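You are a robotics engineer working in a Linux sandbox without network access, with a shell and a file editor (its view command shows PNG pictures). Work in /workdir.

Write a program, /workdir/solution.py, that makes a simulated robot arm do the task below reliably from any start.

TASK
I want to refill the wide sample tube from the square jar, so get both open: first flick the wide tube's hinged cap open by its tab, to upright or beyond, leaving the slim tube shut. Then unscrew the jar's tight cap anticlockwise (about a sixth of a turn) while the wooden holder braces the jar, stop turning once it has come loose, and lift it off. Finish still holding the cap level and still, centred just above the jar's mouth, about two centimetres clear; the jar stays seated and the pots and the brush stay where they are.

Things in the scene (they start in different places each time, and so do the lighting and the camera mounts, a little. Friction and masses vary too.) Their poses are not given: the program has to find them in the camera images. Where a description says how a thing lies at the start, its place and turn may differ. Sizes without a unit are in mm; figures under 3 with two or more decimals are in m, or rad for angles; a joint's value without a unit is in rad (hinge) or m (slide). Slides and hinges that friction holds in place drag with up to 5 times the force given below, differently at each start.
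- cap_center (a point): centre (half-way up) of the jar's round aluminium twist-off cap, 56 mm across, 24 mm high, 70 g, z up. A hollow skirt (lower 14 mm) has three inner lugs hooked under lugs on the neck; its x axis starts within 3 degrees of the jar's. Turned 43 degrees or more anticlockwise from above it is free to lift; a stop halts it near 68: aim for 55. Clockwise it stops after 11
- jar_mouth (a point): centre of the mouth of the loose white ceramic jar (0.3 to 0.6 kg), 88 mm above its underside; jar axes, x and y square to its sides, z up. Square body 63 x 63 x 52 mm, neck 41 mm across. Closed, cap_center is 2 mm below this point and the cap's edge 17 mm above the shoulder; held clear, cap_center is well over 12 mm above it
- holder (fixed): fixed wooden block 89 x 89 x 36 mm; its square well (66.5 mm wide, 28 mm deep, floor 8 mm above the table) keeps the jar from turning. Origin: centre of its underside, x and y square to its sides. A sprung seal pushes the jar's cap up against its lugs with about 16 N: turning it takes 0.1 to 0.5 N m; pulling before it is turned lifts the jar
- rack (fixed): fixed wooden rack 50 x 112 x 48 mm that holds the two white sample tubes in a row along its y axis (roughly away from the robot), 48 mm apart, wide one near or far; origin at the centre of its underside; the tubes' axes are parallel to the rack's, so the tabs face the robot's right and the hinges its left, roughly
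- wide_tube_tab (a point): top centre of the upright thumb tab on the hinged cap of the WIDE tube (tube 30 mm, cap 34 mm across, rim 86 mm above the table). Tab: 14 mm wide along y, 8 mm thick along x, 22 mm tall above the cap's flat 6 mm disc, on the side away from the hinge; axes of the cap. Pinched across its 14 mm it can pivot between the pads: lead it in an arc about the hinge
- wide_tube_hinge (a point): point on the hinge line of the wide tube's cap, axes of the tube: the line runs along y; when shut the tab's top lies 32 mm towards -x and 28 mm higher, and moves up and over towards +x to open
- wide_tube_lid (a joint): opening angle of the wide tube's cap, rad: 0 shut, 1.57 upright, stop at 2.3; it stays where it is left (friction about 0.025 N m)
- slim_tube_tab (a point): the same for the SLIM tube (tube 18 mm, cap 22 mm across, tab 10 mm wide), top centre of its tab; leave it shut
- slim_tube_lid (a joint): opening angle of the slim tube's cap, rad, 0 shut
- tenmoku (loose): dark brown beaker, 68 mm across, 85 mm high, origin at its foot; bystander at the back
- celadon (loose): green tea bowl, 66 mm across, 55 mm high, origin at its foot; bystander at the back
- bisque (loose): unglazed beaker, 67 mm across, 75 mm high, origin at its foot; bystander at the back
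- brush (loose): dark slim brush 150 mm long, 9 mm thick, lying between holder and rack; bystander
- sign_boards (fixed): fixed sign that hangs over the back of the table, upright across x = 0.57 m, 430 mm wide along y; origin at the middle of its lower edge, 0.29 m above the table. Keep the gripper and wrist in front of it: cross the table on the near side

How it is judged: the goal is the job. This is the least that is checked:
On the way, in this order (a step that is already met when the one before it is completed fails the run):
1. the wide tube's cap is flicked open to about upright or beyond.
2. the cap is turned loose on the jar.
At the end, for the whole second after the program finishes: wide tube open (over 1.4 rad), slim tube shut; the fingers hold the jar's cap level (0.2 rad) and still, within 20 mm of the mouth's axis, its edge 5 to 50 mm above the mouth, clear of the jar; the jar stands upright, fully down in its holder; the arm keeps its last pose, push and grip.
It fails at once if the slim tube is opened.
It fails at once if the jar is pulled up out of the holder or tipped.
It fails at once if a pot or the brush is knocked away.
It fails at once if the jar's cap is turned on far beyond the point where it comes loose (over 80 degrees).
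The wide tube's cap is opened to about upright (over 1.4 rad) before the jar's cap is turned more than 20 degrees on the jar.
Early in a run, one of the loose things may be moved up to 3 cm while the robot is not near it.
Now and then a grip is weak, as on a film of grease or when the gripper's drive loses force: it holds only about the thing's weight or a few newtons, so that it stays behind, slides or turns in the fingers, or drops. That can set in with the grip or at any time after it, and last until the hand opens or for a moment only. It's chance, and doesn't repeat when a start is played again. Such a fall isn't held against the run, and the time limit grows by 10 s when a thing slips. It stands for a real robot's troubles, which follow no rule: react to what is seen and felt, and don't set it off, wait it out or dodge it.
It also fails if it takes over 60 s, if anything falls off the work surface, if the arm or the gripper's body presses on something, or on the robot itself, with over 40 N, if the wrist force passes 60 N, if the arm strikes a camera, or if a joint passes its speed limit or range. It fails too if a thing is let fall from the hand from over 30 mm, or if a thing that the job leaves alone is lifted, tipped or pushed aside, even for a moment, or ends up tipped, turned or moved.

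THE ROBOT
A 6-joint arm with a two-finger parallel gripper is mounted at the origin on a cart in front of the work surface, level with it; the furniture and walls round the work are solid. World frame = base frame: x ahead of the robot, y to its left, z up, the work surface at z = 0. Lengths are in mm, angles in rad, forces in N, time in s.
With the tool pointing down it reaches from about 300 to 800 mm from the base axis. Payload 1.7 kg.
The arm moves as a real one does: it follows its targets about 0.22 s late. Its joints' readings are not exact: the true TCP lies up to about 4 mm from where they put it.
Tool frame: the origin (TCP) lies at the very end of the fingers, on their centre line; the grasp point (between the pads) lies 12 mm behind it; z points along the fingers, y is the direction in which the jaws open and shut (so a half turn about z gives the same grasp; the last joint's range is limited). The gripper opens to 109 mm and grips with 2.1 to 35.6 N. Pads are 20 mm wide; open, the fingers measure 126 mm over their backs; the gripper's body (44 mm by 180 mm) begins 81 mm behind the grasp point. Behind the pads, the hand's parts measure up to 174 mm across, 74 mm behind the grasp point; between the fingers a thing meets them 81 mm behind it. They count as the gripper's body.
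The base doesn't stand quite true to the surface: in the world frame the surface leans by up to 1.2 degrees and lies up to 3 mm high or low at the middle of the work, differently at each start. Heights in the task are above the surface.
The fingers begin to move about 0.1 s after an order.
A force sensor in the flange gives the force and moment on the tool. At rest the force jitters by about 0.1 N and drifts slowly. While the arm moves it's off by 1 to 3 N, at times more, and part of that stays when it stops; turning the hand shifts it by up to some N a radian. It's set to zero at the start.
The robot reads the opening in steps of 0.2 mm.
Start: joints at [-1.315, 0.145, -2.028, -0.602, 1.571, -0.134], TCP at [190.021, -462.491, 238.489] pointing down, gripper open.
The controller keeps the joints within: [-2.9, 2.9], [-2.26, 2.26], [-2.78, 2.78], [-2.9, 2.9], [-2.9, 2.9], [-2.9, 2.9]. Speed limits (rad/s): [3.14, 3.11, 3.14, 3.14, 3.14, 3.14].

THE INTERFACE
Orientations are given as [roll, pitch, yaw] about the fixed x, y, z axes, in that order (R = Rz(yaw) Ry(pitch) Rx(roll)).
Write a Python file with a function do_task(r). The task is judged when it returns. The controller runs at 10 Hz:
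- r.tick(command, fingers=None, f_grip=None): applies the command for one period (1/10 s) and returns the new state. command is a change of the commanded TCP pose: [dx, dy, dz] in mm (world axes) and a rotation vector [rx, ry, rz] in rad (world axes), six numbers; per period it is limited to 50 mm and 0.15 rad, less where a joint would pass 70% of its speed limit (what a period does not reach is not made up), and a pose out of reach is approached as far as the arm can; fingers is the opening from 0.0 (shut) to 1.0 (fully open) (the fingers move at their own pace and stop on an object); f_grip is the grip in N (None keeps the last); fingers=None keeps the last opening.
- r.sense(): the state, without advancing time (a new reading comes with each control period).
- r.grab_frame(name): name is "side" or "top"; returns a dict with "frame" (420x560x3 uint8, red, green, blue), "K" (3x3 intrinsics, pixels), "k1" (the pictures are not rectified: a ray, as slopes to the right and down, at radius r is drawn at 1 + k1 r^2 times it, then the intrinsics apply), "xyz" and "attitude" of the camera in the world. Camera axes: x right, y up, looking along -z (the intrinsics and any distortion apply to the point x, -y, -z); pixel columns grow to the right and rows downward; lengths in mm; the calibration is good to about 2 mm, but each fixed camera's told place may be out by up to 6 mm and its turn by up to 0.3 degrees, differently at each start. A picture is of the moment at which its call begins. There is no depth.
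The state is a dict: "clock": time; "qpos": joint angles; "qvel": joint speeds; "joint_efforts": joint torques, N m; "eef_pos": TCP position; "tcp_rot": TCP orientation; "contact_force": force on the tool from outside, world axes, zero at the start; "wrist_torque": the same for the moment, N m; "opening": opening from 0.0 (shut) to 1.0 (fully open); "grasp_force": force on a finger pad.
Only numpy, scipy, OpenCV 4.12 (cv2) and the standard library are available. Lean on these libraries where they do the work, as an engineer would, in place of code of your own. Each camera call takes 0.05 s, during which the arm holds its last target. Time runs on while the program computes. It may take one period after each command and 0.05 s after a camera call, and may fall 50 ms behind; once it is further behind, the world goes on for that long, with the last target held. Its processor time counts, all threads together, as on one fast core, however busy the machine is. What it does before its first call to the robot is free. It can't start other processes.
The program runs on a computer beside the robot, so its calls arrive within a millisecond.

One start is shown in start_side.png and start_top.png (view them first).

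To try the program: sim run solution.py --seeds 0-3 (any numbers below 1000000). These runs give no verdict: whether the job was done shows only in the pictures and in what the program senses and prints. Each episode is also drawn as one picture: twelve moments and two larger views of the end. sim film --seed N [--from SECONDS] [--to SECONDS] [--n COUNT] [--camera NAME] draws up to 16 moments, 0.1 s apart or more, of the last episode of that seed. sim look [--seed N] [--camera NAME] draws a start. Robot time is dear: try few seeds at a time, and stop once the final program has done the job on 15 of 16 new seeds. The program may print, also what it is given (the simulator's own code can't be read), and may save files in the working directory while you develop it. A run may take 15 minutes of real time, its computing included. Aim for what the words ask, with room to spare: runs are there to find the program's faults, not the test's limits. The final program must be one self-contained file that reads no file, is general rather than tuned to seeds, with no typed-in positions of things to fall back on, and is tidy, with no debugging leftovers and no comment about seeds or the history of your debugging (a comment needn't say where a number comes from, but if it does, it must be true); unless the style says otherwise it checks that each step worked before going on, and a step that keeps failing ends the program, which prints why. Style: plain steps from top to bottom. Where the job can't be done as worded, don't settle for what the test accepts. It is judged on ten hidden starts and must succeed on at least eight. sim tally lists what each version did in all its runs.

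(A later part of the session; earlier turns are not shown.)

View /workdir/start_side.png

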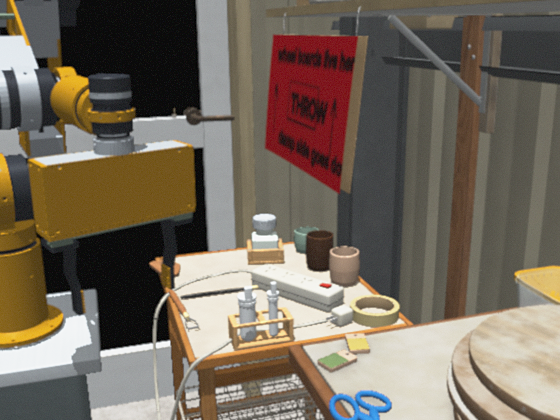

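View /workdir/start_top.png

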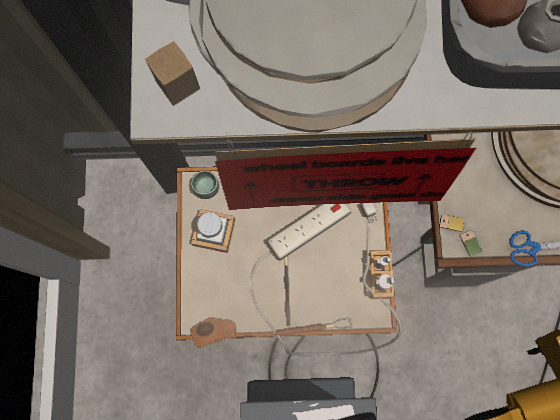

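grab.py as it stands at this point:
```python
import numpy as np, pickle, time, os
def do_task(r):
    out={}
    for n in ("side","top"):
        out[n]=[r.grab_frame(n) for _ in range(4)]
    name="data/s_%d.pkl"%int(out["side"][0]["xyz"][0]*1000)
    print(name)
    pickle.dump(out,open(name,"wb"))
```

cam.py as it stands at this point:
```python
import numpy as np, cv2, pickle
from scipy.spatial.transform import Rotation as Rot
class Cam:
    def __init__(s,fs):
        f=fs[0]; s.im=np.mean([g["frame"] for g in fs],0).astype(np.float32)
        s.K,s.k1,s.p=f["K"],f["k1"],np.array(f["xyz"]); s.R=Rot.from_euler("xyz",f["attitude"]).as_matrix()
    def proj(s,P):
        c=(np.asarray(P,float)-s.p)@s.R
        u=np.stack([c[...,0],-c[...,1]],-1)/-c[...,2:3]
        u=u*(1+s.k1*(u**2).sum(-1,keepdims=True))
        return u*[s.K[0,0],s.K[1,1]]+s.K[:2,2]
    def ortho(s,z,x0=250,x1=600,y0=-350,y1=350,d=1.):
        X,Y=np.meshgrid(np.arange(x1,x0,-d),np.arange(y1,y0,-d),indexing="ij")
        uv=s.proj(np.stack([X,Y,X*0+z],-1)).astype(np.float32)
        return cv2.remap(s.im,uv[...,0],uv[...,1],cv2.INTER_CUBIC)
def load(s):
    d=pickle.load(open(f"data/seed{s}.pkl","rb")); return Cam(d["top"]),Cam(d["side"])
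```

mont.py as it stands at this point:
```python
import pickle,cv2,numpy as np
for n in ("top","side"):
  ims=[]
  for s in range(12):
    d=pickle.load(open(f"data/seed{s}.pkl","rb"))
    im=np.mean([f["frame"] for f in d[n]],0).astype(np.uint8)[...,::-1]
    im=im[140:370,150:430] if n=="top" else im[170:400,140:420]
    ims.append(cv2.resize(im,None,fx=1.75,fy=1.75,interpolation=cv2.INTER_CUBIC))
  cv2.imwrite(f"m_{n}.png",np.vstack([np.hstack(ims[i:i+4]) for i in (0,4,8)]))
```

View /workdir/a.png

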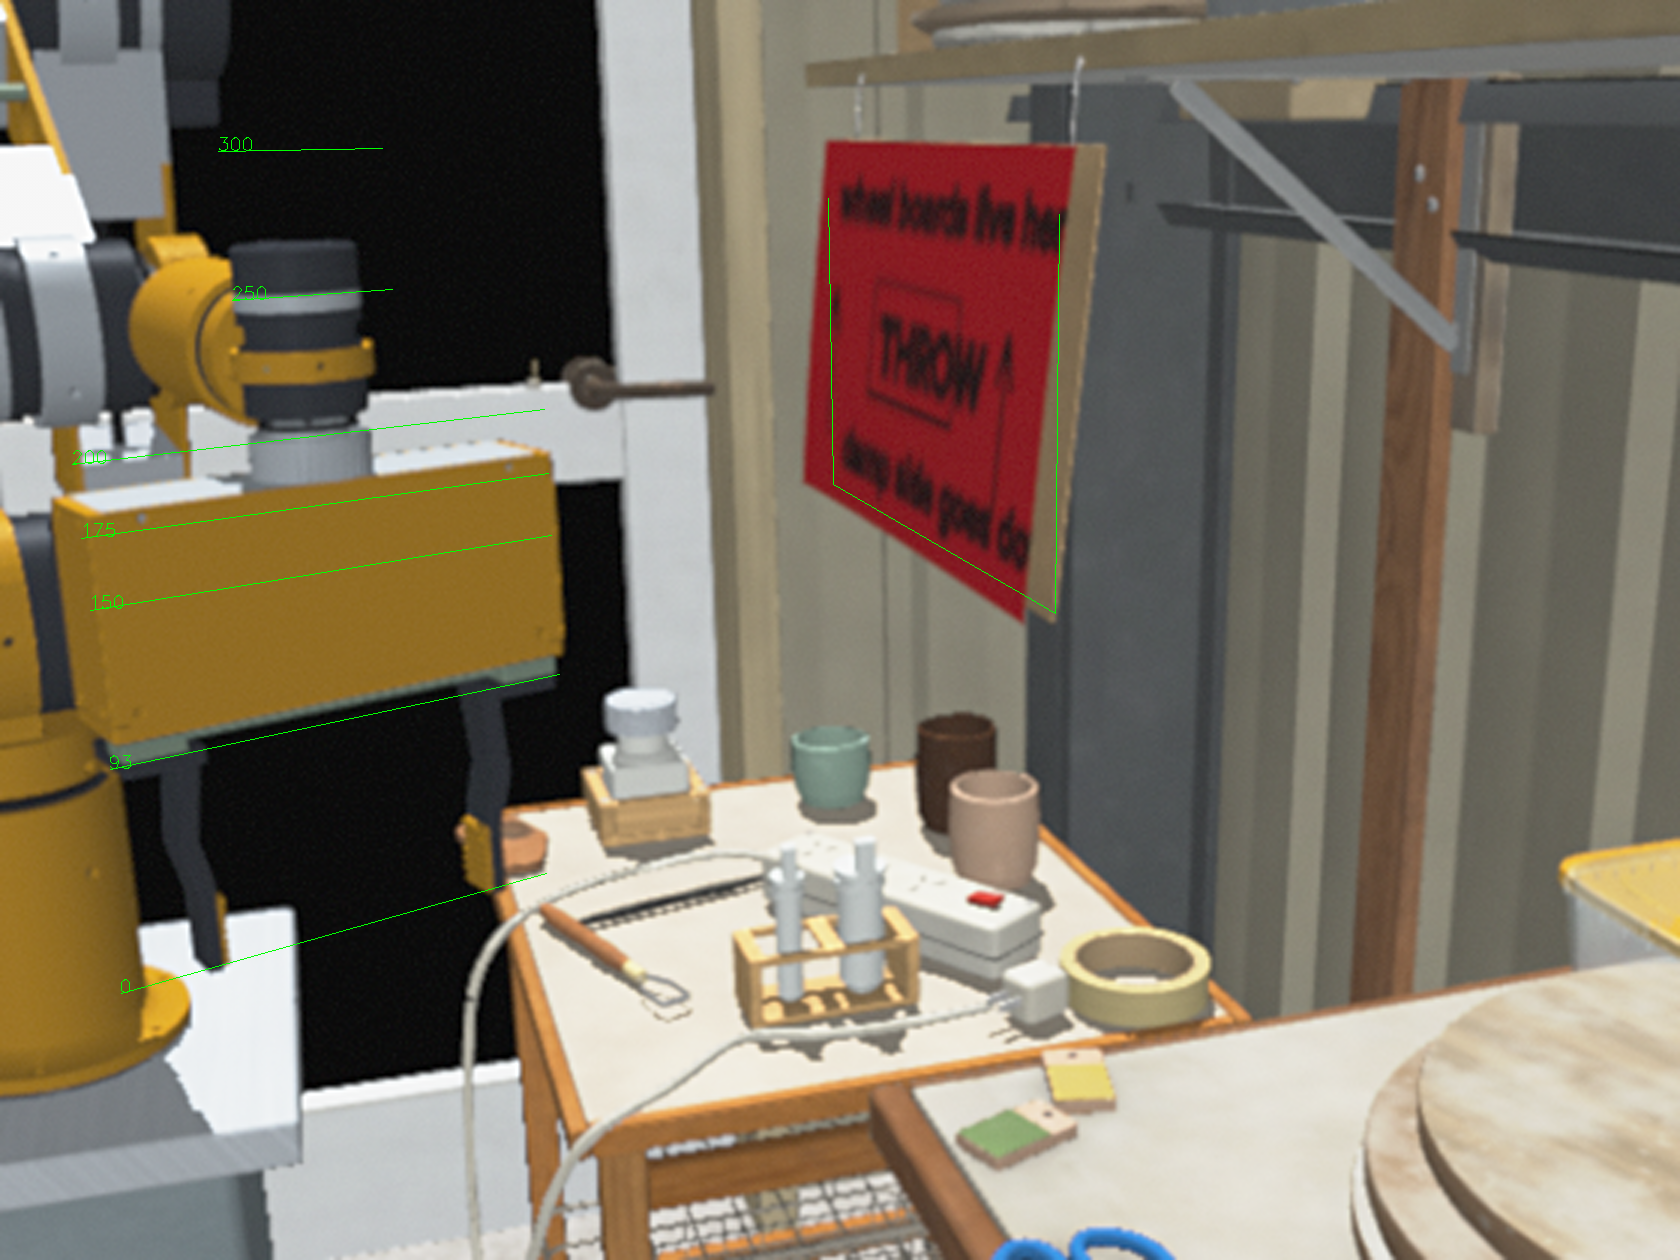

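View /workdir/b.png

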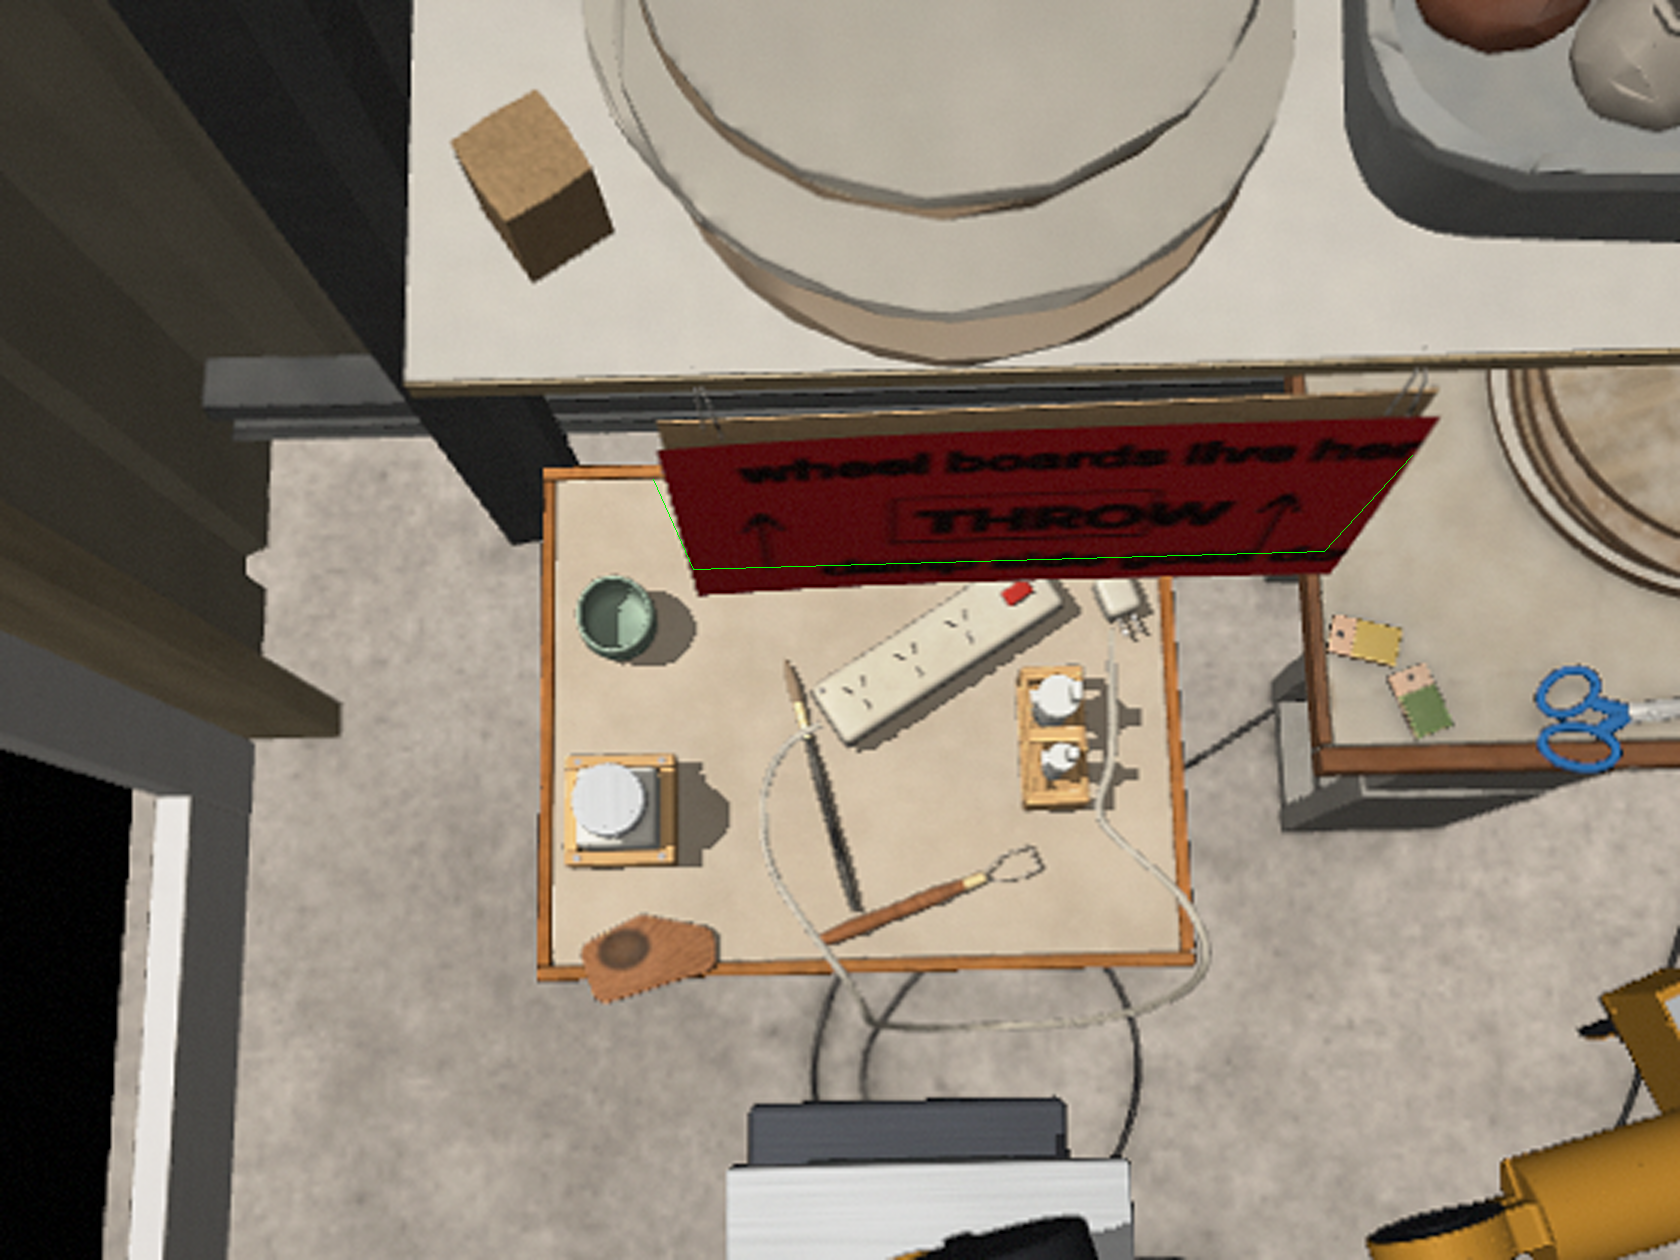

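```bash
cd /workdir; sim run grab.py --seeds 12-35 > g.log; grep -E "^seed|data/" g.log | paste - - | awk '{gsub(":","",$2); print "mv "$NF" data/seed"$2".pkl"}' | sh
cat > t1.py <<'E'
import numpy as np, pickle
from scipy.spatial.transform import Rotation as Rot
np.set_printoptions(precision=2,suppress=True,linewidth=200)
def do_task(r):
    s=r.sense(); p=s["eef_pos"].copy(); R=Rot.from_euler("xyz",s["tcp_rot"]); out=[]
    def go(P,yaw,n,f):
        nonlocal p,R
        Q=Rot.from_euler("xyz",[np.pi,0,yaw]); d=np.r_[np.array(P)-p,(Q*R.inv()).as_rotvec()]
        w=np.diff((1-np.cos(np.linspace(0,np.pi,n+1)))/2)
        for i in range(n+8):
            s=r.tick(d*w[i] if i<n else np.zeros(6),fingers=f)
            print("%.1f"%s["clock"],s["eef_pos"],s["tcp_rot"],s["contact_force"],s["wrist_torque"],"%.1f %.1f"%(s["opening"]*109,s["grasp_force"]),s["qpos"])
        p=np.array(P,float);R=Q
        out.append(([r.grab_frame("side") for _ in range(3)],s))
    go([260,-640,330],-np.pi/2-.25,14,0)
    go([260,-640,330],-.25,16,0)
    pickle.dump(out,open("data/close.pkl","wb"))
E
sim run t1.py --seeds 0; python3 - <<'E'
from cam import *
o=[]
for fs,s in pickle.load(open("data/close.pkl","rb")):
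    C=Cam(fs); R=Rot.from_euler("xyz",s["tcp_rot"]).as_matrix(); ax=R[:,1] if abs(R[0,1])>.7 else R[:,0]
    A,B=np.meshgrid(np.arange(-50,50,.125),np.arange(110,-15,-.125))
    uv=C.proj(s["eef_pos"]+A[...,None]*ax*np.sign(ax[0])+B[...,None]*[0,0,1]).astype(np.float32)
    im=cv2.remap(C.im,uv[...,0],uv[...,1],cv2.INTER_CUBIC)[...,::-1]; im=(255*(im.clip(0,255)/255)**.55).astype(np.uint8).copy()
    for i in range(0,800,80):
        for j in range(0,1000,80): cv2.circle(im,(i,j),2,(0,255,0),-1)
    o.append(im)
cv2.imwrite("a.png",np.hstack(o))
E
```

View /workdir/a.png

```text
seed 0: ran (6.2 s)
  peaks (forces smoothed over 0.04 s; joint_speed as a share of its limit): {'wrist_N': 0.47, 'joint_speed': 0.46}
  printed:
    0.1 [ 189.9  -462.03  237.66] [-3.14  0.   -1.18] [-0.   -0.17  0.07] [-0.  0. -0.] 109.0 0.0 [-1.32  0.15 -2.03 -0.6   1.57 -0.13]
    0.2 [ 190.02 -462.47  238.14] [-3.14  0.   -1.18] [-1.31  0.88 -1.39] [0.04 0.04 0.01] 99.3 0.0 [-1.31  0.15 -2.03 -0.6   1.57 -0.13]
    0.3 [ 191.05 -466.39  241.36] [ 3.14 -0.   -1.2 ] [-1.21  0.09  0.04] [0.01 0.04 0.01] 84.2 0.0 [-1.31  0.15 -2.01 -0.59  1.57 -0.12]
    0.4 [ 193.31 -473.56  245.12] [ 3.14 -0.   -1.22] [-0.53  0.53  0.09] [ 0.02  0.01 -0.01] 68.6 0.0 [-1.31  0.16 -1.98 -0.58  1.57 -0.09]
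    0.5 [ 197.26 -483.74  250.13] [ 3.14 -0.   -1.26] [ 0.15  0.35 -0.44] [0.02 0.   0.  ] 52.9 0.0 [-1.31  0.18 -1.94 -0.55  1.57 -0.05]
    0.6 [ 202.49 -497.18  257.03] [ 3.14 -0.   -1.31] [-0.24 -0.06 -0.36] [ 0.02 -0.01  0.  ] 37.1 0.0 [-1.31  0.21 -1.87 -0.51  1.57 -0.  ]
    0.7 [ 208.84 -513.4   265.44] [-3.14 -0.   -1.36] [-0.24  0.27 -0.71] [ 0.02 -0.01  0.01] 21.5 0.0 [-1.31  0.24 -1.8  -0.47  1.57  0.06]
    0.8 [ 215.96 -531.58  274.83] [-3.14 -0.   -1.43] [ 0.49  0.42 -1.  ] [ 0.01 -0.04  0.  ] 5.9 0.0 [-1.3   0.28 -1.71 -0.42  1.57  0.13]
    0.9 [ 223.49 -550.77  284.71] [-3.14 -0.   -1.5 ] [ 1.12 -0.37 -0.63] [ 0.01 -0.05  0.01] 0.7 0.0 [-1.3   0.32 -1.61 -0.37  1.57  0.2 ]
    1.0 [ 231.03 -570.05  294.58] [-3.14 -0.   -1.56] [ 1.47 -0.19 -1.19] [-0.01 -0.04  0.01] 0.5 0.0 [-1.29  0.37 -1.51 -0.31  1.57  0.27]
    1.1 [ 238.27 -588.38  303.94] [-3.14 -0.   -1.63] [ 2.21 -0.5  -0.85] [-0.02 -0.06  0.  ] 0.5 0.0 [-1.29  0.41 -1.41 -0.26  1.57  0.34]
    1.2 [ 244.81 -604.89  312.31] [-3.14 -0.   -1.69] [ 3.42 -0.16 -1.  ] [-0.04 -0.09  0.02] 0.5 0.0 [-1.29  0.46 -1.31 -0.2   1.57  0.4 ]
    1.3 [ 250.26 -618.71  319.21] [-3.14 -0.   -1.74] [ 1.67 -1.2  -0.36] [-0.04 -0.07 -0.  ] 0.5 0.0 [-1.29  0.5  -1.23 -0.16  1.57  0.45]
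    1.4 [ 254.41 -629.17  324.31] [-3.14 -0.   -1.78] [ 2.87  0.12 -0.83] [-0.03 -0.1   0.01] 0.5 0.0 [-1.29  0.53 -1.16 -0.12  1.57  0.49]
    1.5 [ 257.05 -635.77  327.44] [-3.14 -0.   -1.8 ] [ 2.88 -0.48 -0.54] [-0.03 -0.1   0.01] 0.5 0.0 [-1.28  0.55 -1.11 -0.1   1.57  0.52]
    1.6 [ 258.33 -638.86  329.02] [-3.14 -0.   -1.81] [ 2.95 -0.41 -1.  ] [-0.05 -0.1   0.01] 0.5 0.0 [-1.28  0.56 -1.09 -0.08  1.57  0.53]
    1.7 [ 259.12 -639.8   330.19] [-3.14 -0.   -1.82] [ 2.72 -1.34 -0.88] [-0.05 -0.08  0.01] 0.5 0.0 [-1.28  0.56 -1.08 -0.08  1.57  0.53]
    1.8 [ 259.61 -640.1   331.03] [-3.14 -0.   -1.82] [ 3.29 -1.25 -1.05] [-0.03 -0.1   0.01] 0.5 0.0 [-1.28  0.56 -1.08 -0.07  1.57  0.54]
    1.9 [ 259.88 -640.23  331.2 ] [-3.14 -0.   -1.82] [ 3.5  -1.02 -1.02] [-0.03 -0.1   0.01] 0.5 0.0 [-1.28  0.57 -1.07 -0.07  1.57  0.54]
    2.0 [ 260.   -640.3   331.06] [-3.14 -0.   -1.82] [ 3.43 -1.16 -0.95] [-0.03 -0.11  0.02] 0.5 0.0 [-1.28  0.57 -1.07 -0.07  1.57  0.54]
    2.1 [ 260.08 -640.36  330.94] [ 3.14 -0.   -1.82] [ 3.22 -1.02 -1.31] [-0.03 -0.11  0.01] 0.5 0.0 [-1.28  0.57 -1.07 -0.07  1.57  0.54]
    2.2 [ 260.1  -640.38  330.86] [ 3.14 -0.   -1.82] [ 3.01 -0.78 -1.49] [-0.01 -0.09  0.01] 0.5 0.0 [-1.28  0.57 -1.07 -0.07  1.57  0.54]
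    2.5 [ 260.12 -640.43  330.84] [ 3.14 -0.   -1.82] [ 2.9  -0.59 -1.54] [-0.01 -0.1   0.  ] 0.5 0.0 [-1.28  0.57 -1.07 -0.07  1.57  0.54]
    2.5 [ 260.11 -640.44  330.83] [ 3.14 -0.   -1.82] [ 3.04 -1.07 -1.15] [-0.03 -0.11 -0.  ] 0.5 0.0 [-1.28  0.57 -1.07 -0.07  1.57  0.53]
    2.6 [ 260.12 -640.44  330.82] [ 3.14 -0.   -1.79] [ 3.35 -1.24 -0.88] [-0.04 -0.1   0.01] 0.5 0.0 [-1.28  0.57 -1.07 -0.07  1.57  0.51]
    2.8 [ 260.11 -640.43  330.82] [ 3.14 -0.   -1.75] [ 2.27 -0.93 -0.72] [-0.04 -0.08 -0.  ] 0.5 0.0 [-1.28  0.57 -1.07 -0.07  1.57  0.47]
    2.9 [ 260.11 -640.44  330.82] [ 3.14 -0.   -1.68] [ 2.08 -1.67 -0.44] [-0.05 -0.07 -0.  ] 0.5 0.0 [-1.28  0.57 -1.07 -0.07  1.57  0.4 ]
    3.0 [ 260.12 -640.44  330.84] [ 3.14 -0.   -1.58] [ 1.98 -0.27  0.24] [-0.   -0.07  0.01] 0.5 0.0 [-1.28  0.57 -1.07 -0.07  1.57  0.3 ]
    3.0 [ 260.14 -640.42  330.82] [ 3.14 -0.   -1.47] [ 2.09 -0.76 -0.58] [-0.   -0.06  0.  ] 0.5 0.0 [-1.28  0.57 -1.07 -0.07  1.57  0.19]
    3.1 [ 260.12 -640.43  330.8 ] [ 3.14 -0.   -1.34] [ 0.66  0.31 -1.25] [ 0.01 -0.01  0.  ] 0.5 0.0 [-1.28  0.57 -1.07 -0.07  1.57  0.06]
    3.2 [ 260.11 -640.44  330.8 ] [ 3.14 -0.   -1.2 ] [-0.2   0.14  0.03] [0.01 0.02 0.01] 0.5 0.0 [-1.28  0.57 -1.07 -0.07  1.57 -0.08]
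    3.4 [ 260.12 -640.44  330.82] [ 3.14 -0.   -1.05] [-1.57 -0.61 -0.11] [0.01 0.05 0.  ] 0.5 0.0 [-1.28  0.57 -1.07 -0.07  1.57 -0.23]
    3.5 [ 260.11 -640.43  330.83] [ 3.14 -0.   -0.91] [-2.58  0.75  0.61] [0.03 0.08 0.01] 0.5 0.0 [-1.28  0.57 -1.07 -0.07  1.57 -0.37]
    3.5 [ 260.12 -640.43  330.81] [ 3.14 -0.   -0.76] [-3.05  0.01 -1.2 ] [0.02 0.13 0.02] 0.5 0.0 [-1.28  0.57 -1.07 -0.07  1.57 -0.52]
    3.6 [ 260.12 -640.43  330.82] [ 3.14 -0.   -0.63] [-4.27  0.69 -0.88] [0.02 0.14 0.03] 0.5 0.0 [-1.28  0.57 -1.07 -0.07  1.57 -0.65]
    3.8 [ 260.12 -640.42  330.8 ] [ 3.14 -0.   -0.52] [-4.51  0.17 -1.48] [-0.01  0.17  0.02] 0.5 0.0 [-1.28  0.57 -1.07 -0.07  1.57 -0.77]
    3.9 [ 260.12 -640.43  330.82] [ 3.14 -0.   -0.42] [-5.04 -0.85  0.  ] [-0.03  0.18  0.03] 0.5 0.0 [-1.28  0.57 -1.07 -0.07  1.57 -0.86]
    4.0 [ 260.11 -640.44  330.86] [ 3.14  0.   -0.35] [-5.63 -0.5  -0.66] [-0.02  0.21  0.04] 0.5 0.0 [-1.28  0.57 -1.07 -0.07  1.57 -0.93]
    4.0 [ 260.18 -640.41  330.79] [ 3.14 -0.   -0.3 ] [-5.5  -0.36 -0.87] [-0.01  0.21  0.05] 0.5 0.0 [-1.28  0.57 -1.07 -0.07  1.57 -0.98]
    4.2 [ 260.32 -640.38  330.8 ] [ 3.14 -0.   -0.28] [-5.54 -0.4  -0.35] [-0.02  0.18  0.05] 0.5 0.0 [-1.28  0.57 -1.07 -0.07  1.57 -1.01]
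    4.2 [ 260.46 -640.33  330.8 ] [ 3.14 -0.   -0.26] [-4.85 -1.   -0.23] [-0.04  0.17  0.04] 0.5 0.0 [-1.28  0.57 -1.07 -0.07  1.57 -1.02]
    4.3 [ 260.51 -640.14  330.71] [ 3.14 -0.   -0.26] [-5.72 -1.41 -1.33] [-0.05  0.2   0.04] 0.5 0.0 [-1.28  0.57 -1.07 -0.07  1.57 -1.02]
    4.5 [ 260.56 -640.19  330.86] [ 3.14 -0.   -0.26] [-5.67 -1.01 -1.29] [-0.06  0.2   0.04] 0.5 0.0 [-1.28  0.57 -1.07 -0.07  1.57 -1.02]
    4.5 [ 260.6  -640.17  330.84] [ 3.14 -0.   -0.26] [-5.58 -1.03 -0.71] [-0.05  0.2   0.04] 0.5 0.0 [-1.28  0.57 -1.07 -0.07  1.57 -1.03]
    4.7 [ 260.62 -640.17  330.86] [ 3.14 -0.   -0.26] [-5.65 -1.03 -0.92] [-0.05  0.2   0.04] 0.5 0.0 [-1.28  0.57 -1.07 -0.07  1.57 -1.03]
    4.8 [ 260.66 -640.17  330.87] [ 3.14 -0.   -0.26] [-5.75 -1.45 -0.55] [-0.06  0.21  0.05] 0.5 0.0 [-1.28  0.57 -1.07 -0.07  1.57 -1.03]
seed 0 drawn, picture: /workdir/pics/film_39_0.png
1 run
```

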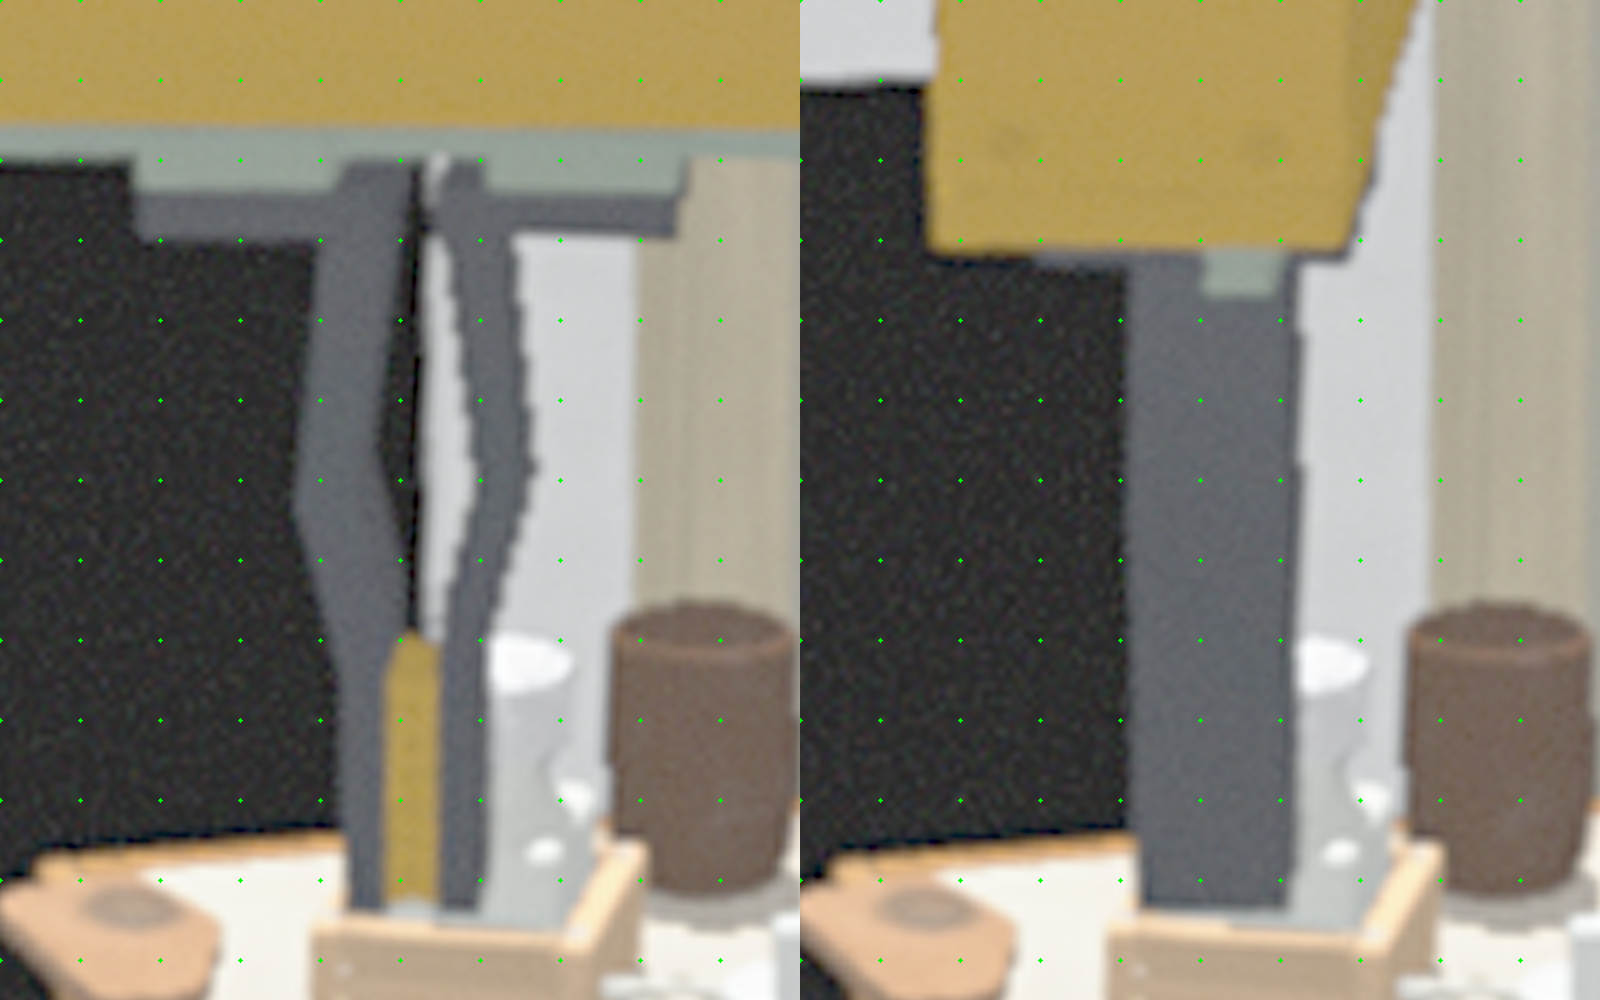

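```bash
cd /workdir; cat > vis.py <<'E'
import cv2
import numpy as np
from scipy.optimize import least_squares
from scipy.spatial.transform import Rotation

RIM_Z=86.; HINGE_X=19.; TUBE_Y=24.; CAP_TOP_Z=106.
WOOD, WHITE = 0, 1

class View:
    """One camera's picture as 'warmth' (red minus blue), which shadows hardly change."""

    def __init__(self, shots):
        shot = shots[0]
        self.K, self.k1, self.origin = shot["K"], shot["k1"], np.asarray(shot["xyz"])
        self.axes = Rotation.from_euler("xyz", shot["attitude"]).as_matrix()
        rgb = np.mean([s["frame"] for s in shots], axis=0, dtype=np.float32)
        self.warmth = (rgb[..., 0] - rgb[..., 2]) / (rgb.sum(axis=2) + 30)

    def project(self, points):
        local = (points - self.origin) @ self.axes
        ray = local[..., :2] * [1, -1] / -local[..., 2:]
        ray *= 1 + self.k1 * (ray ** 2).sum(axis=-1, keepdims=True)
        return ray @ self.K[:2, :2].T + self.K[:2, 2]


def box(x, y, z):
    return np.array([[i, j, k] for i in x for j in y for k in z], float)


def cylinder(radius, z, y=0.0):
    angles = np.linspace(0, 2 * np.pi, 24, endpoint=False)
    return np.array([[radius * np.cos(a), y + radius * np.sin(a), k] for a in angles for k in z])


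def tube_parts(y, radius, tab_width, lid_angle):
    cap = radius + 2
    hinge = np.array([cap + 2, y, RIM_Z])
    lid = [cylinder(cap, (RIM_Z, RIM_Z + 6), y),
           box((-cap, 8 - cap), (y - tab_width / 2, y + tab_width / 2), (RIM_Z + 6, RIM_Z + 28))]
    swing = Rotation.from_euler("y", lid_angle)
    return [cylinder(radius, (48, RIM_Z), y), box((radius, cap + 5), (y - 5, y + 5), (RIM_Z - 4, RIM_Z + 4)),
            *(hinge + swing.apply(part - hinge) for part in lid)]


def rack_model(wide_y, lid_angle=0.0):
    tubes = tube_parts(wide_y, 15, 14, lid_angle) + tube_parts(-wide_y, 9, 10, 0.0)
    return [(WOOD, box((-25, 25), (-56, 56), (0, 48)))] + [(WHITE, part) for part in tubes]


def holder_model():
    return [(WOOD, box((-44.5, 44.5), (-44.5, 44.5), (0, 36))),
            (WHITE, box((-31.5, 31.5), (-31.5, 31.5), (36, 60))),
            (WHITE, cylinder(28, (CAP_TOP_Z - 24, CAP_TOP_Z)))]


def place(points, pose):
    x, y, yaw = pose
    return Rotation.from_euler("z", yaw).apply(points) + [x, y, 0]


def draw(view, model, pose, corner, size, fine=6):
    """How much of each pixel of a square window the model's wood and white parts cover."""
    canvas = np.zeros((size * fine, size * fine, 3), np.uint8)
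    for material, points in model:
        pixels = (view.project(place(points, pose)) - corner + 0.5) * fine - 0.5
        hull = cv2.convexHull(np.round(pixels * 16).astype(np.int32))
        cv2.fillConvexPoly(canvas, hull, (255, 0, 0) if material == WOOD else (0, 255, 0), shift=4)
    cover = cv2.resize(canvas, (size, size), interpolation=cv2.INTER_AREA)[..., :2] / np.float32(255)
    return cv2.GaussianBlur(cover, (0, 0), 0.6)


def window(view, pose, size=72):
    centre = view.project(np.array([pose[0], pose[1], 45.0]))
    corner = np.round(centre - size / 2).astype(int)
    return corner, view.warmth[corner[1]:corner[1] + size, corner[0]:corner[0] + size]


def search(view, model, yaws):
    """Rough pose of a model: template matching on a plan of the table."""
    step, half, height = 3.0, 23, 45.0
    xs, ys = np.arange(280, 660, step), np.arange(-330, 380, step)
    grid = np.stack(np.broadcast_arrays(xs[:, None], ys[None, :], height), axis=-1)
    plan = cv2.remap(view.warmth, view.project(grid).astype(np.float32), None, cv2.INTER_LINEAR)
    plan = np.minimum(plan, np.median(plan) + 0.12)
    best = (-1.0, None)
    for yaw in yaws:
        template = np.zeros((2 * half + 1, 2 * half + 1), np.float32)
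        for material, points in model:
            cells = place(points, (0, 0, yaw))[:, 1::-1] / step + half
            cv2.fillConvexPoly(template, cv2.convexHull(np.round(cells).astype(np.int32)), 1.0 if material == WOOD else -0.6)
        _, score, _, (col, row) = cv2.minMaxLoc(cv2.matchTemplate(plan, template, cv2.TM_CCOEFF_NORMED))
        if score > best[0]:
            best = (score, np.array([xs[row + half], ys[col + half], yaw]))
    return best


def refine(view, model, pose):
    corner, patch = window(view, pose)
    cover = draw(view, model, pose, corner, len(patch))
    near = cv2.dilate((cover.sum(axis=2) > 0.5).astype(np.uint8), np.ones((9, 9))) > 0
    wood, white = (np.median(patch[cover[..., m] > 0.7]) for m in (WOOD, WHITE))
    table = np.median(patch[near & (cover.sum(axis=2) < 0.1)])
    seen = np.clip(patch[near], white, wood)
    def misfit(shift):
        cover = draw(view, model, pose + shift * scale, corner, len(patch))[near]
        return (table + cover @ [wood - table, white - table] - seen) / (wood - white)
    scale = np.array([1, 1, 0.02])
    def slopes(shift):
        return np.stack([misfit(shift + d) - misfit(shift - d) for d in 0.5 * np.eye(3)], axis=1)
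    fit = least_squares(misfit, np.zeros(3), slopes, loss="soft_l1", f_scale=0.15, max_nfev=10, xtol=1e-2, ftol=1e-3)
    return np.sqrt(np.mean(fit.fun ** 2)), pose + fit.x * scale
E
cat > tv.py <<'E'
from vis import *
import pickle,time,glob
np.set_printoptions(precision=2,suppress=True)
tiles=[]
for s in range(36):
    V=View(pickle.load(open(f"data/seed{s}.pkl","rb"))["top"]); t=time.process_time()
    sc,p=search(V,rack_model(24)[:1]+[(WHITE,cylinder(14,(0,),y)) for y in(-24,24)],np.pi/2+np.radians(np.arange(-36,37,6)))
    f=[refine(V,rack_model(w),p)+(w,) for w in(24,-24)]; e,p2,w=min(f,key=lambda a:a[0])
    sh,h=search(V,holder_model(),np.radians(np.arange(-45,45,6))); eh,h2=refine(V,holder_model(),h)
    print(s,"rack %.2f %.3f/%.3f"%(sc,e,max(f[0][0],f[1][0])),p2-p,"yaw %.0f"%(np.degrees(p2[2])-90),"wide",place([0,w,0],p2)[:2],"| jar %.2f %.3f"%(sh,eh),h2-h,h2[:2],"t %.2f"%(time.process_time()-t))
    for m,q in((rack_model(w),p2),(holder_model(),h2)):
        c,pa=window(V,q); im=cv2.cvtColor(cv2.resize(np.clip(pa*900+40,0,255).astype(np.uint8),None,fx=3,fy=3,interpolation=cv2.INTER_CUBIC),8)
        for _,pts in m: cv2.polylines(im,[cv2.convexHull((((V.project(place(pts,q))-c+.5)*3-.5)*16).astype(np.int32))],True,(0,0,255),1,cv2.LINE_AA,4)
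        tiles.append(im)
cv2.imwrite("a.png",np.vstack([np.hstack(tiles[i:i+8]) for i in range(0,72,8)]))
E
python3 tv.py
```

View /workdir/a.png

```text
0 rack 0.73 0.138/0.317 [-0.99 -1.36  0.05] yaw -3 wide [462.04 -78.09] | jar 0.84 0.130 [1.89 1.31 0.04] [425.89 160.31] t 0.07
1 rack 0.72 0.144/0.325 [ 0.82 -0.6   0.02] yaw 1 wide [511.81 161.97] | jar 0.70 0.146 [ 1.08 -1.24 -0.05] [ 437.08 -139.24] t 0.06
2 rack 0.70 0.130/0.315 [-0.82 -2.21  0.  ] yaw 0 wide [ 510.18 -110.14] | jar 0.69 0.134 [0.74 1.85 0.05] [436.74 241.85] t 0.08
3 rack 0.67 0.152/0.316 [-3.35 -0.31  0.04] yaw 14 wide [490.39 200.79] | jar 0.82 0.142 [ 1.7  -1.87  0.06] [ 464.7  -100.87] t 0.07
4 rack 0.71 0.153/0.318 [-0.21 -1.68 -0.01] yaw -13 wide [ 507.2  -132.95] | jar 0.80 0.129 [ 1.23  0.59 -0.04] [527.23 198.59] t 0.06
5 rack 0.57 0.169/0.328 [0.64 1.63 0.02] yaw 1 wide [517.65 166.11] | jar 0.79 0.129 [ 1.67  0.   -0.1 ] [440.67 -96.  ] t 0.07
6 rack 0.74 0.113/0.310 [-0.59  0.3   0.02] yaw 13 wide [470.8  -57.34] | jar 0.75 0.130 [1.82 2.02 0.02] [500.82 221.02] t 0.06
7 rack 0.72 0.142/0.305 [-1.86 -0.93 -0.06] yaw -16 wide [453.03 167.54] | jar 0.85 0.139 [1.45 0.71 0.02] [419.45 -74.29] t 0.07
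8 rack 0.69 0.124/0.307 [-0.86  0.48 -0.01] yaw -24 wide [416.3  -91.59] | jar 0.82 0.143 [-0.12  1.24  0.02] [435.88 163.24] t 0.08
9 rack 0.66 0.151/0.316 [ 0.64  0.51 -0.03] yaw 4 wide [523.57 206.37] | jar 0.83 0.134 [-0.57 -0.92 -0.02] [ 465.43 -105.92] t 0.08
10 rack 0.62 0.155/0.310 [-0.61 -2.44 -0.03] yaw 5 wide [ 462.31 -132.55] | jar 0.83 0.131 [-1.35 -0.94  0.04] [461.65 161.06] t 0.08
11 rack 0.74 0.127/0.309 [-2.15  0.21 -0.06] yaw -22 wide [477.17 -92.61] | jar 0.85 0.139 [ 1.3   0.57 -0.03] [446.3  195.57] t 0.08
12 rack 0.52 0.160/0.311 [ 1.77  2.6  -0.03] yaw -2 wide [476.78 243.34] | jar 0.77 0.139 [-0.54 -0.09 -0.03] [ 471.46 -129.09] t 0.08
13 rack 0.75 0.118/0.301 [-0.23 -0.13 -0.02] yaw 5 wide [423.86 180.73] | jar 0.83 0.120 [ 0.78 -0.85 -0.02] [460.78 -48.85] t 0.07
14 rack 0.66 0.150/0.313 [-3.08 -1.73  0.04] yaw 32 wide [481.59 192.51] | jar 0.78 0.139 [0.46 0.74 0.03] [ 493.46 -125.26] t 0.08
15 rack 0.51 0.193/0.323 [-1.22 -2.26 -0.08] yaw 8 wide [ 491.57 -155.08] | jar 0.85 0.141 [-0.26  0.67  0.02] [447.74 183.67] t 0.08
16 rack 0.71 0.135/0.309 [-2.18 -2.36 -0.05] yaw 21 wide [456.46 147.91] | jar 0.85 0.133 [ 0.31  0.16 -0.07] [ 409.31 -101.84] t 0.09
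17 rack 0.75 0.126/0.306 [-3.18  0.92 -0.04] yaw -14 wide [430.53 -77.26] | jar 0.86 0.138 [-0.69  0.28 -0.02] [417.31 162.28] t 0.08
18 rack 0.60 0.153/0.314 [-2.39  0.67  0.02] yaw 7 wide [526.42 234.68] | jar 0.79 0.131 [ 0.69 -0.22 -0.02] [ 427.69 -108.22] t 0.08
19 rack 0.59 0.200/0.330 [-0.56 -0.71 -0.01] yaw -0 wide [549.44 284.16] | jar 0.84 0.129 [-0.13 -0.85  0.03] [453.87 -72.85] t 0.07
20 rack 0.76 0.130/0.305 [-2.22 -0.64 -0.02] yaw 23 wide [426.66 191.03] | jar 0.84 0.126 [ 1.47 -1.03 -0.03] [ 431.47 -106.03] t 0.08
21 rack 0.72 0.145/0.302 [-2.46  0.58 -0.05] yaw -27 wide [487.13 -72.57] | jar 0.82 0.118 [ 0.47 -0.06 -0.02] [481.47 224.94] t 0.10
22 rack 0.68 0.142/0.309 [-0.68  1.03  0.03] yaw -11 wide [488.92 149.64] | jar 0.81 0.136 [-0.29  0.81  0.04] [ 414.71 -107.19] t 0.07
23 rack 0.56 0.165/0.323 [-0.25 -1.6   0.01] yaw -12 wide [ 486.26 -165.41] | jar 0.78 0.134 [ 1.63  0.85 -0.02] [446.63 222.85] t 0.08
24 rack 0.65 0.167/0.305 [ 0.33  0.1  -0.06] yaw -21 wide [497.95 218.77] | jar 0.64 0.137 [ 0.07 -1.61  0.01] [ 391.07 -139.61] t 0.08
25 rack 0.59 0.163/0.298 [ 0.06 -1.68  0.03] yaw 8 wide [ 415.28 -142.91] | jar 0.84 0.130 [-0.76  0.46 -0.01] [486.24 207.46] t 0.08
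26 rack 0.58 0.177/0.316 [-1.34 -2.18 -0.07] yaw -16 wide [ 478.71 -140.89] | jar 0.81 0.140 [0.29 1.56 0.05] [442.29 157.56] t 0.07
27 rack 0.74 0.136/0.310 [-2.09 -0.18  0.01] yaw -6 wide [440.03 164.19] | jar 0.72 0.137 [-0.15 -2.03 -0.07] [ 444.85 -143.03] t 0.08
28 rack 0.74 0.133/0.288 [-0.12 -2.08  0.02] yaw 37 wide [ 446.73 -103.55] | jar 0.79 0.143 [ 0.19  1.84 -0.  ] [496.19 229.84] t 0.09
29 rack 0.57 0.439/0.466 [ 0.08  0.05 -0.01] yaw -19 wide [ 374.36 -121.22] | jar 0.84 0.143 [-1.21 -0.34  0.01] [446.79 203.66] t 0.06
30 rack 0.71 0.158/0.318 [-3.98  2.11 -0.04] yaw -20 wide [ 463.5  -100.57] | jar 0.83 0.148 [0.33 0.03 0.02] [469.33 198.03] t 0.08
31 rack 0.66 0.151/0.319 [-0.33  0.81  0.05] yaw 15 wide [533.88 225.93] | jar 0.83 0.144 [-0.1  -0.53  0.07] [ 444.9  -102.53] t 0.08
32 rack 0.74 0.136/0.308 [-2.14 -1.64  0.04] yaw 26 wide [439.29 185.84] | jar 0.81 0.150 [1.6  1.25 0.02] [455.6  -49.75] t 0.08
33 rack 0.73 0.147/0.313 [-0.21  0.33 -0.05] yaw 15 wide [451.64 144.  ] | jar 0.84 0.146 [-0.4  -0.94 -0.01] [ 471.6  -132.94] t 0.09
34 rack 0.45 0.186/0.340 [-1.46 -0.1  -0.04] yaw 3 wide [ 392.59 -175.54] | jar 0.85 0.133 [-1.08  0.36 -0.02] [449.92 204.36] t 0.07
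35 rack 0.50 0.130/0.292 [-2.5  -1.53 -0.04] yaw 16 wide [413.42 234.9 ] | jar 0.65 0.150 [ 1.23 -1.14 -0.04] [ 479.23 -139.14] t 0.09
```

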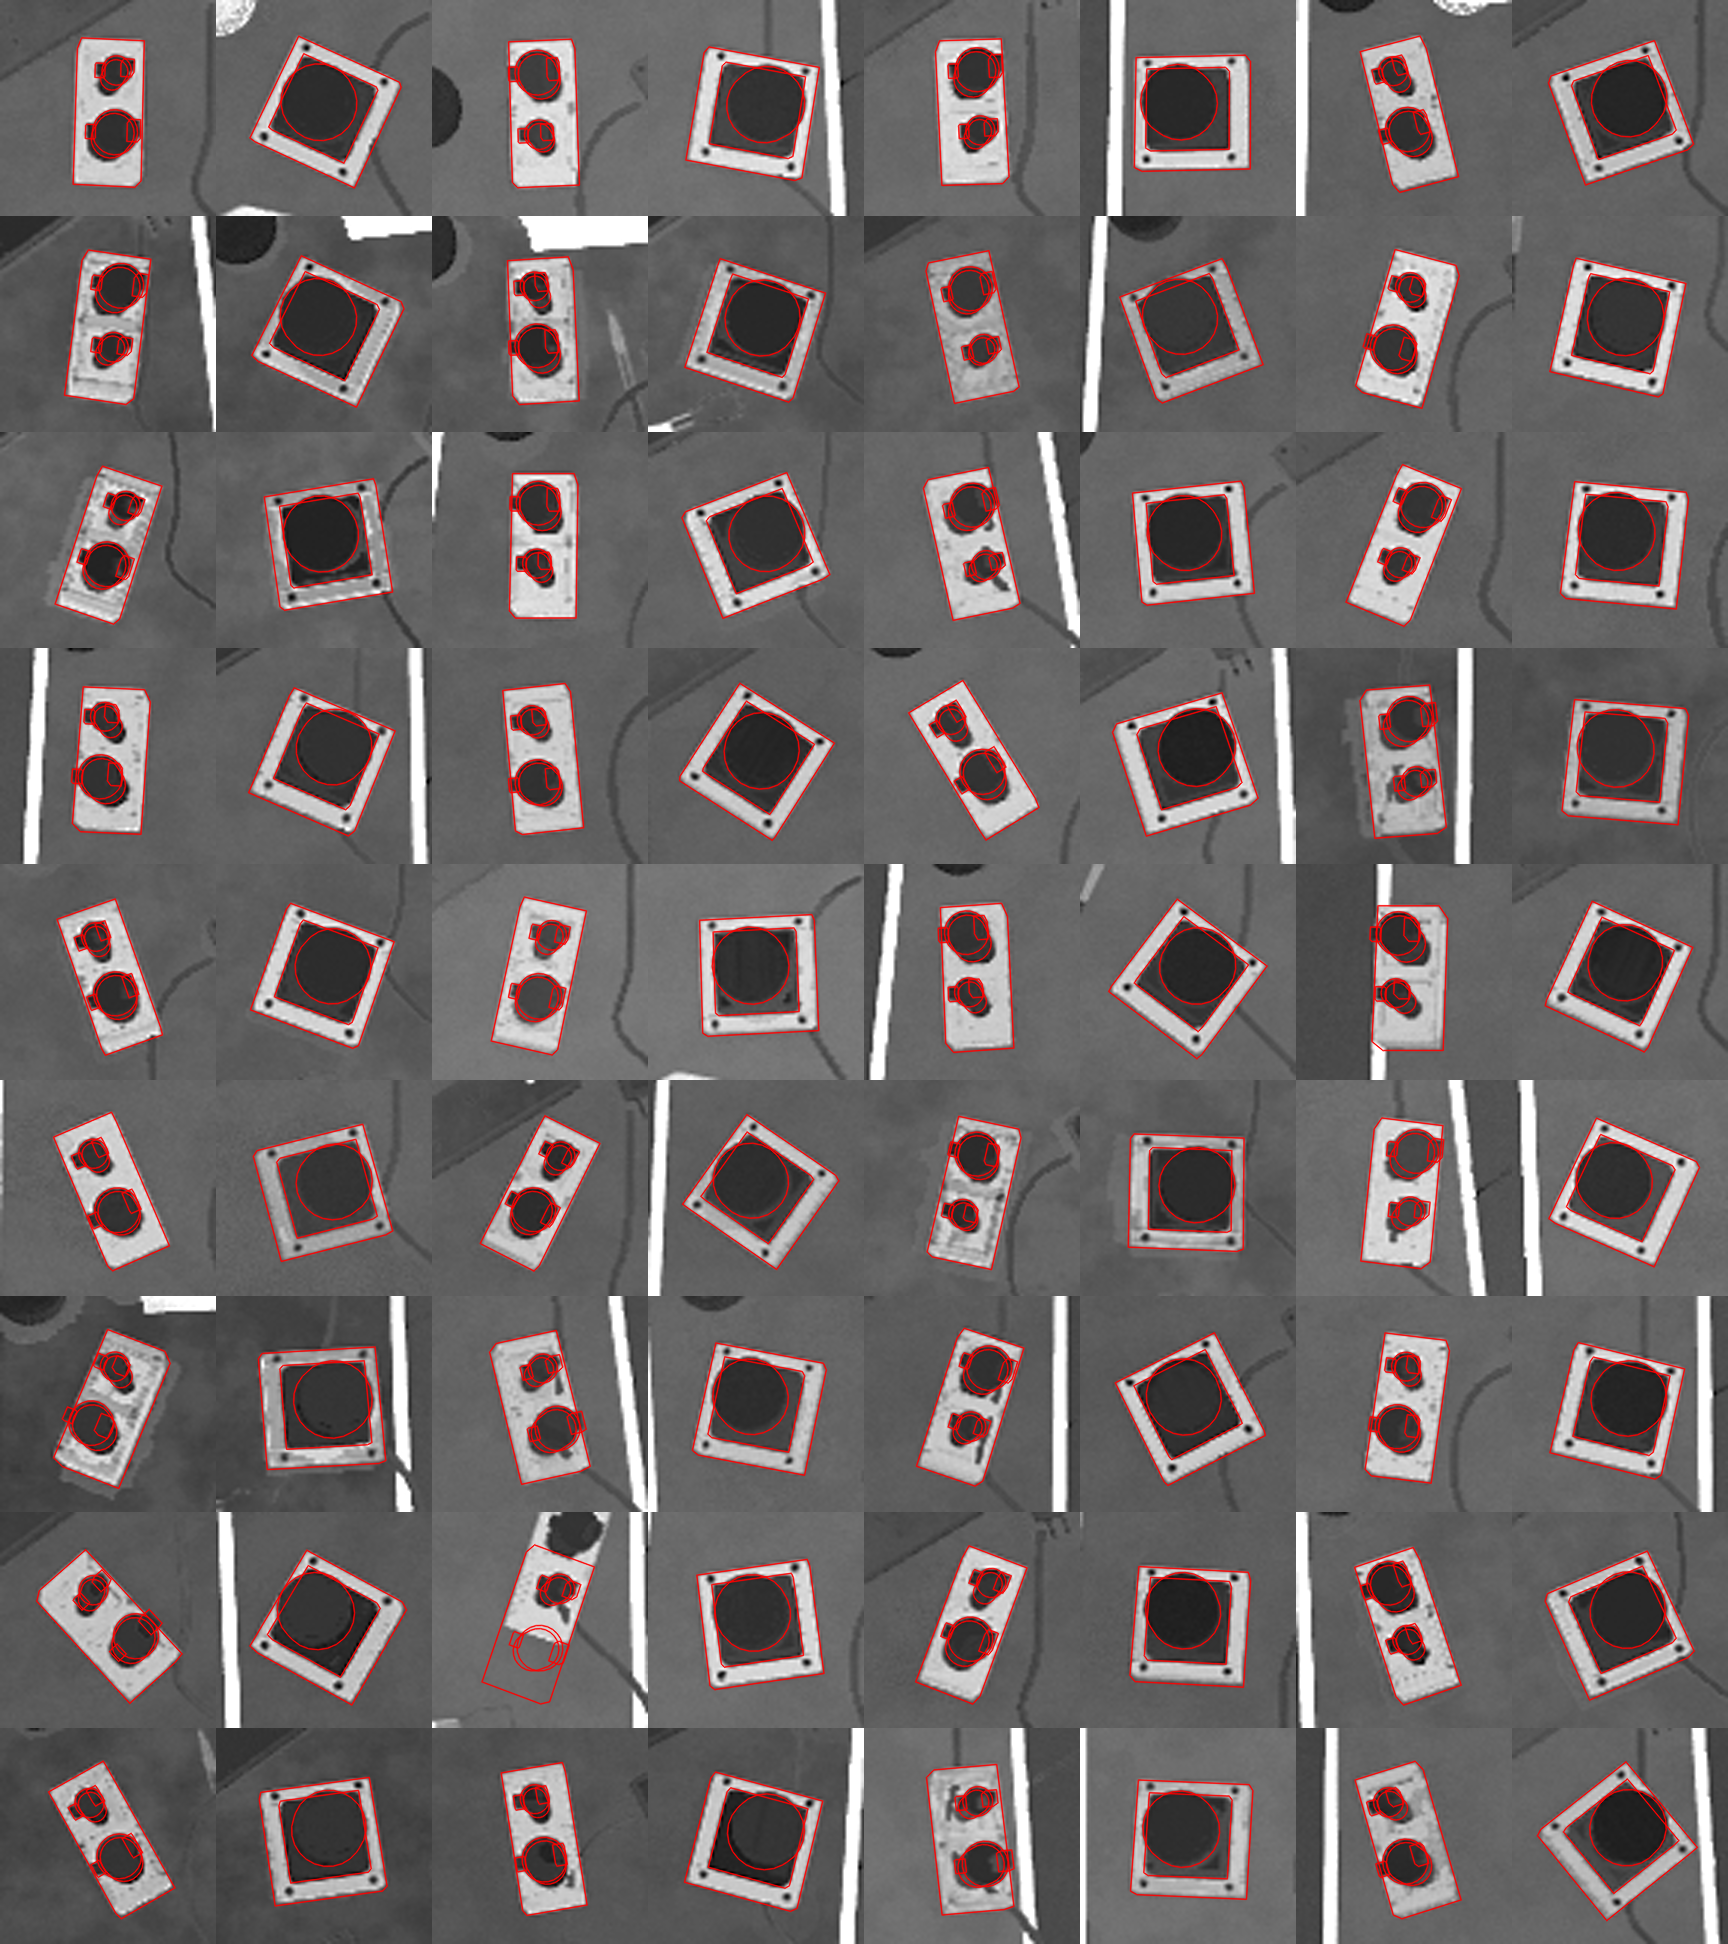

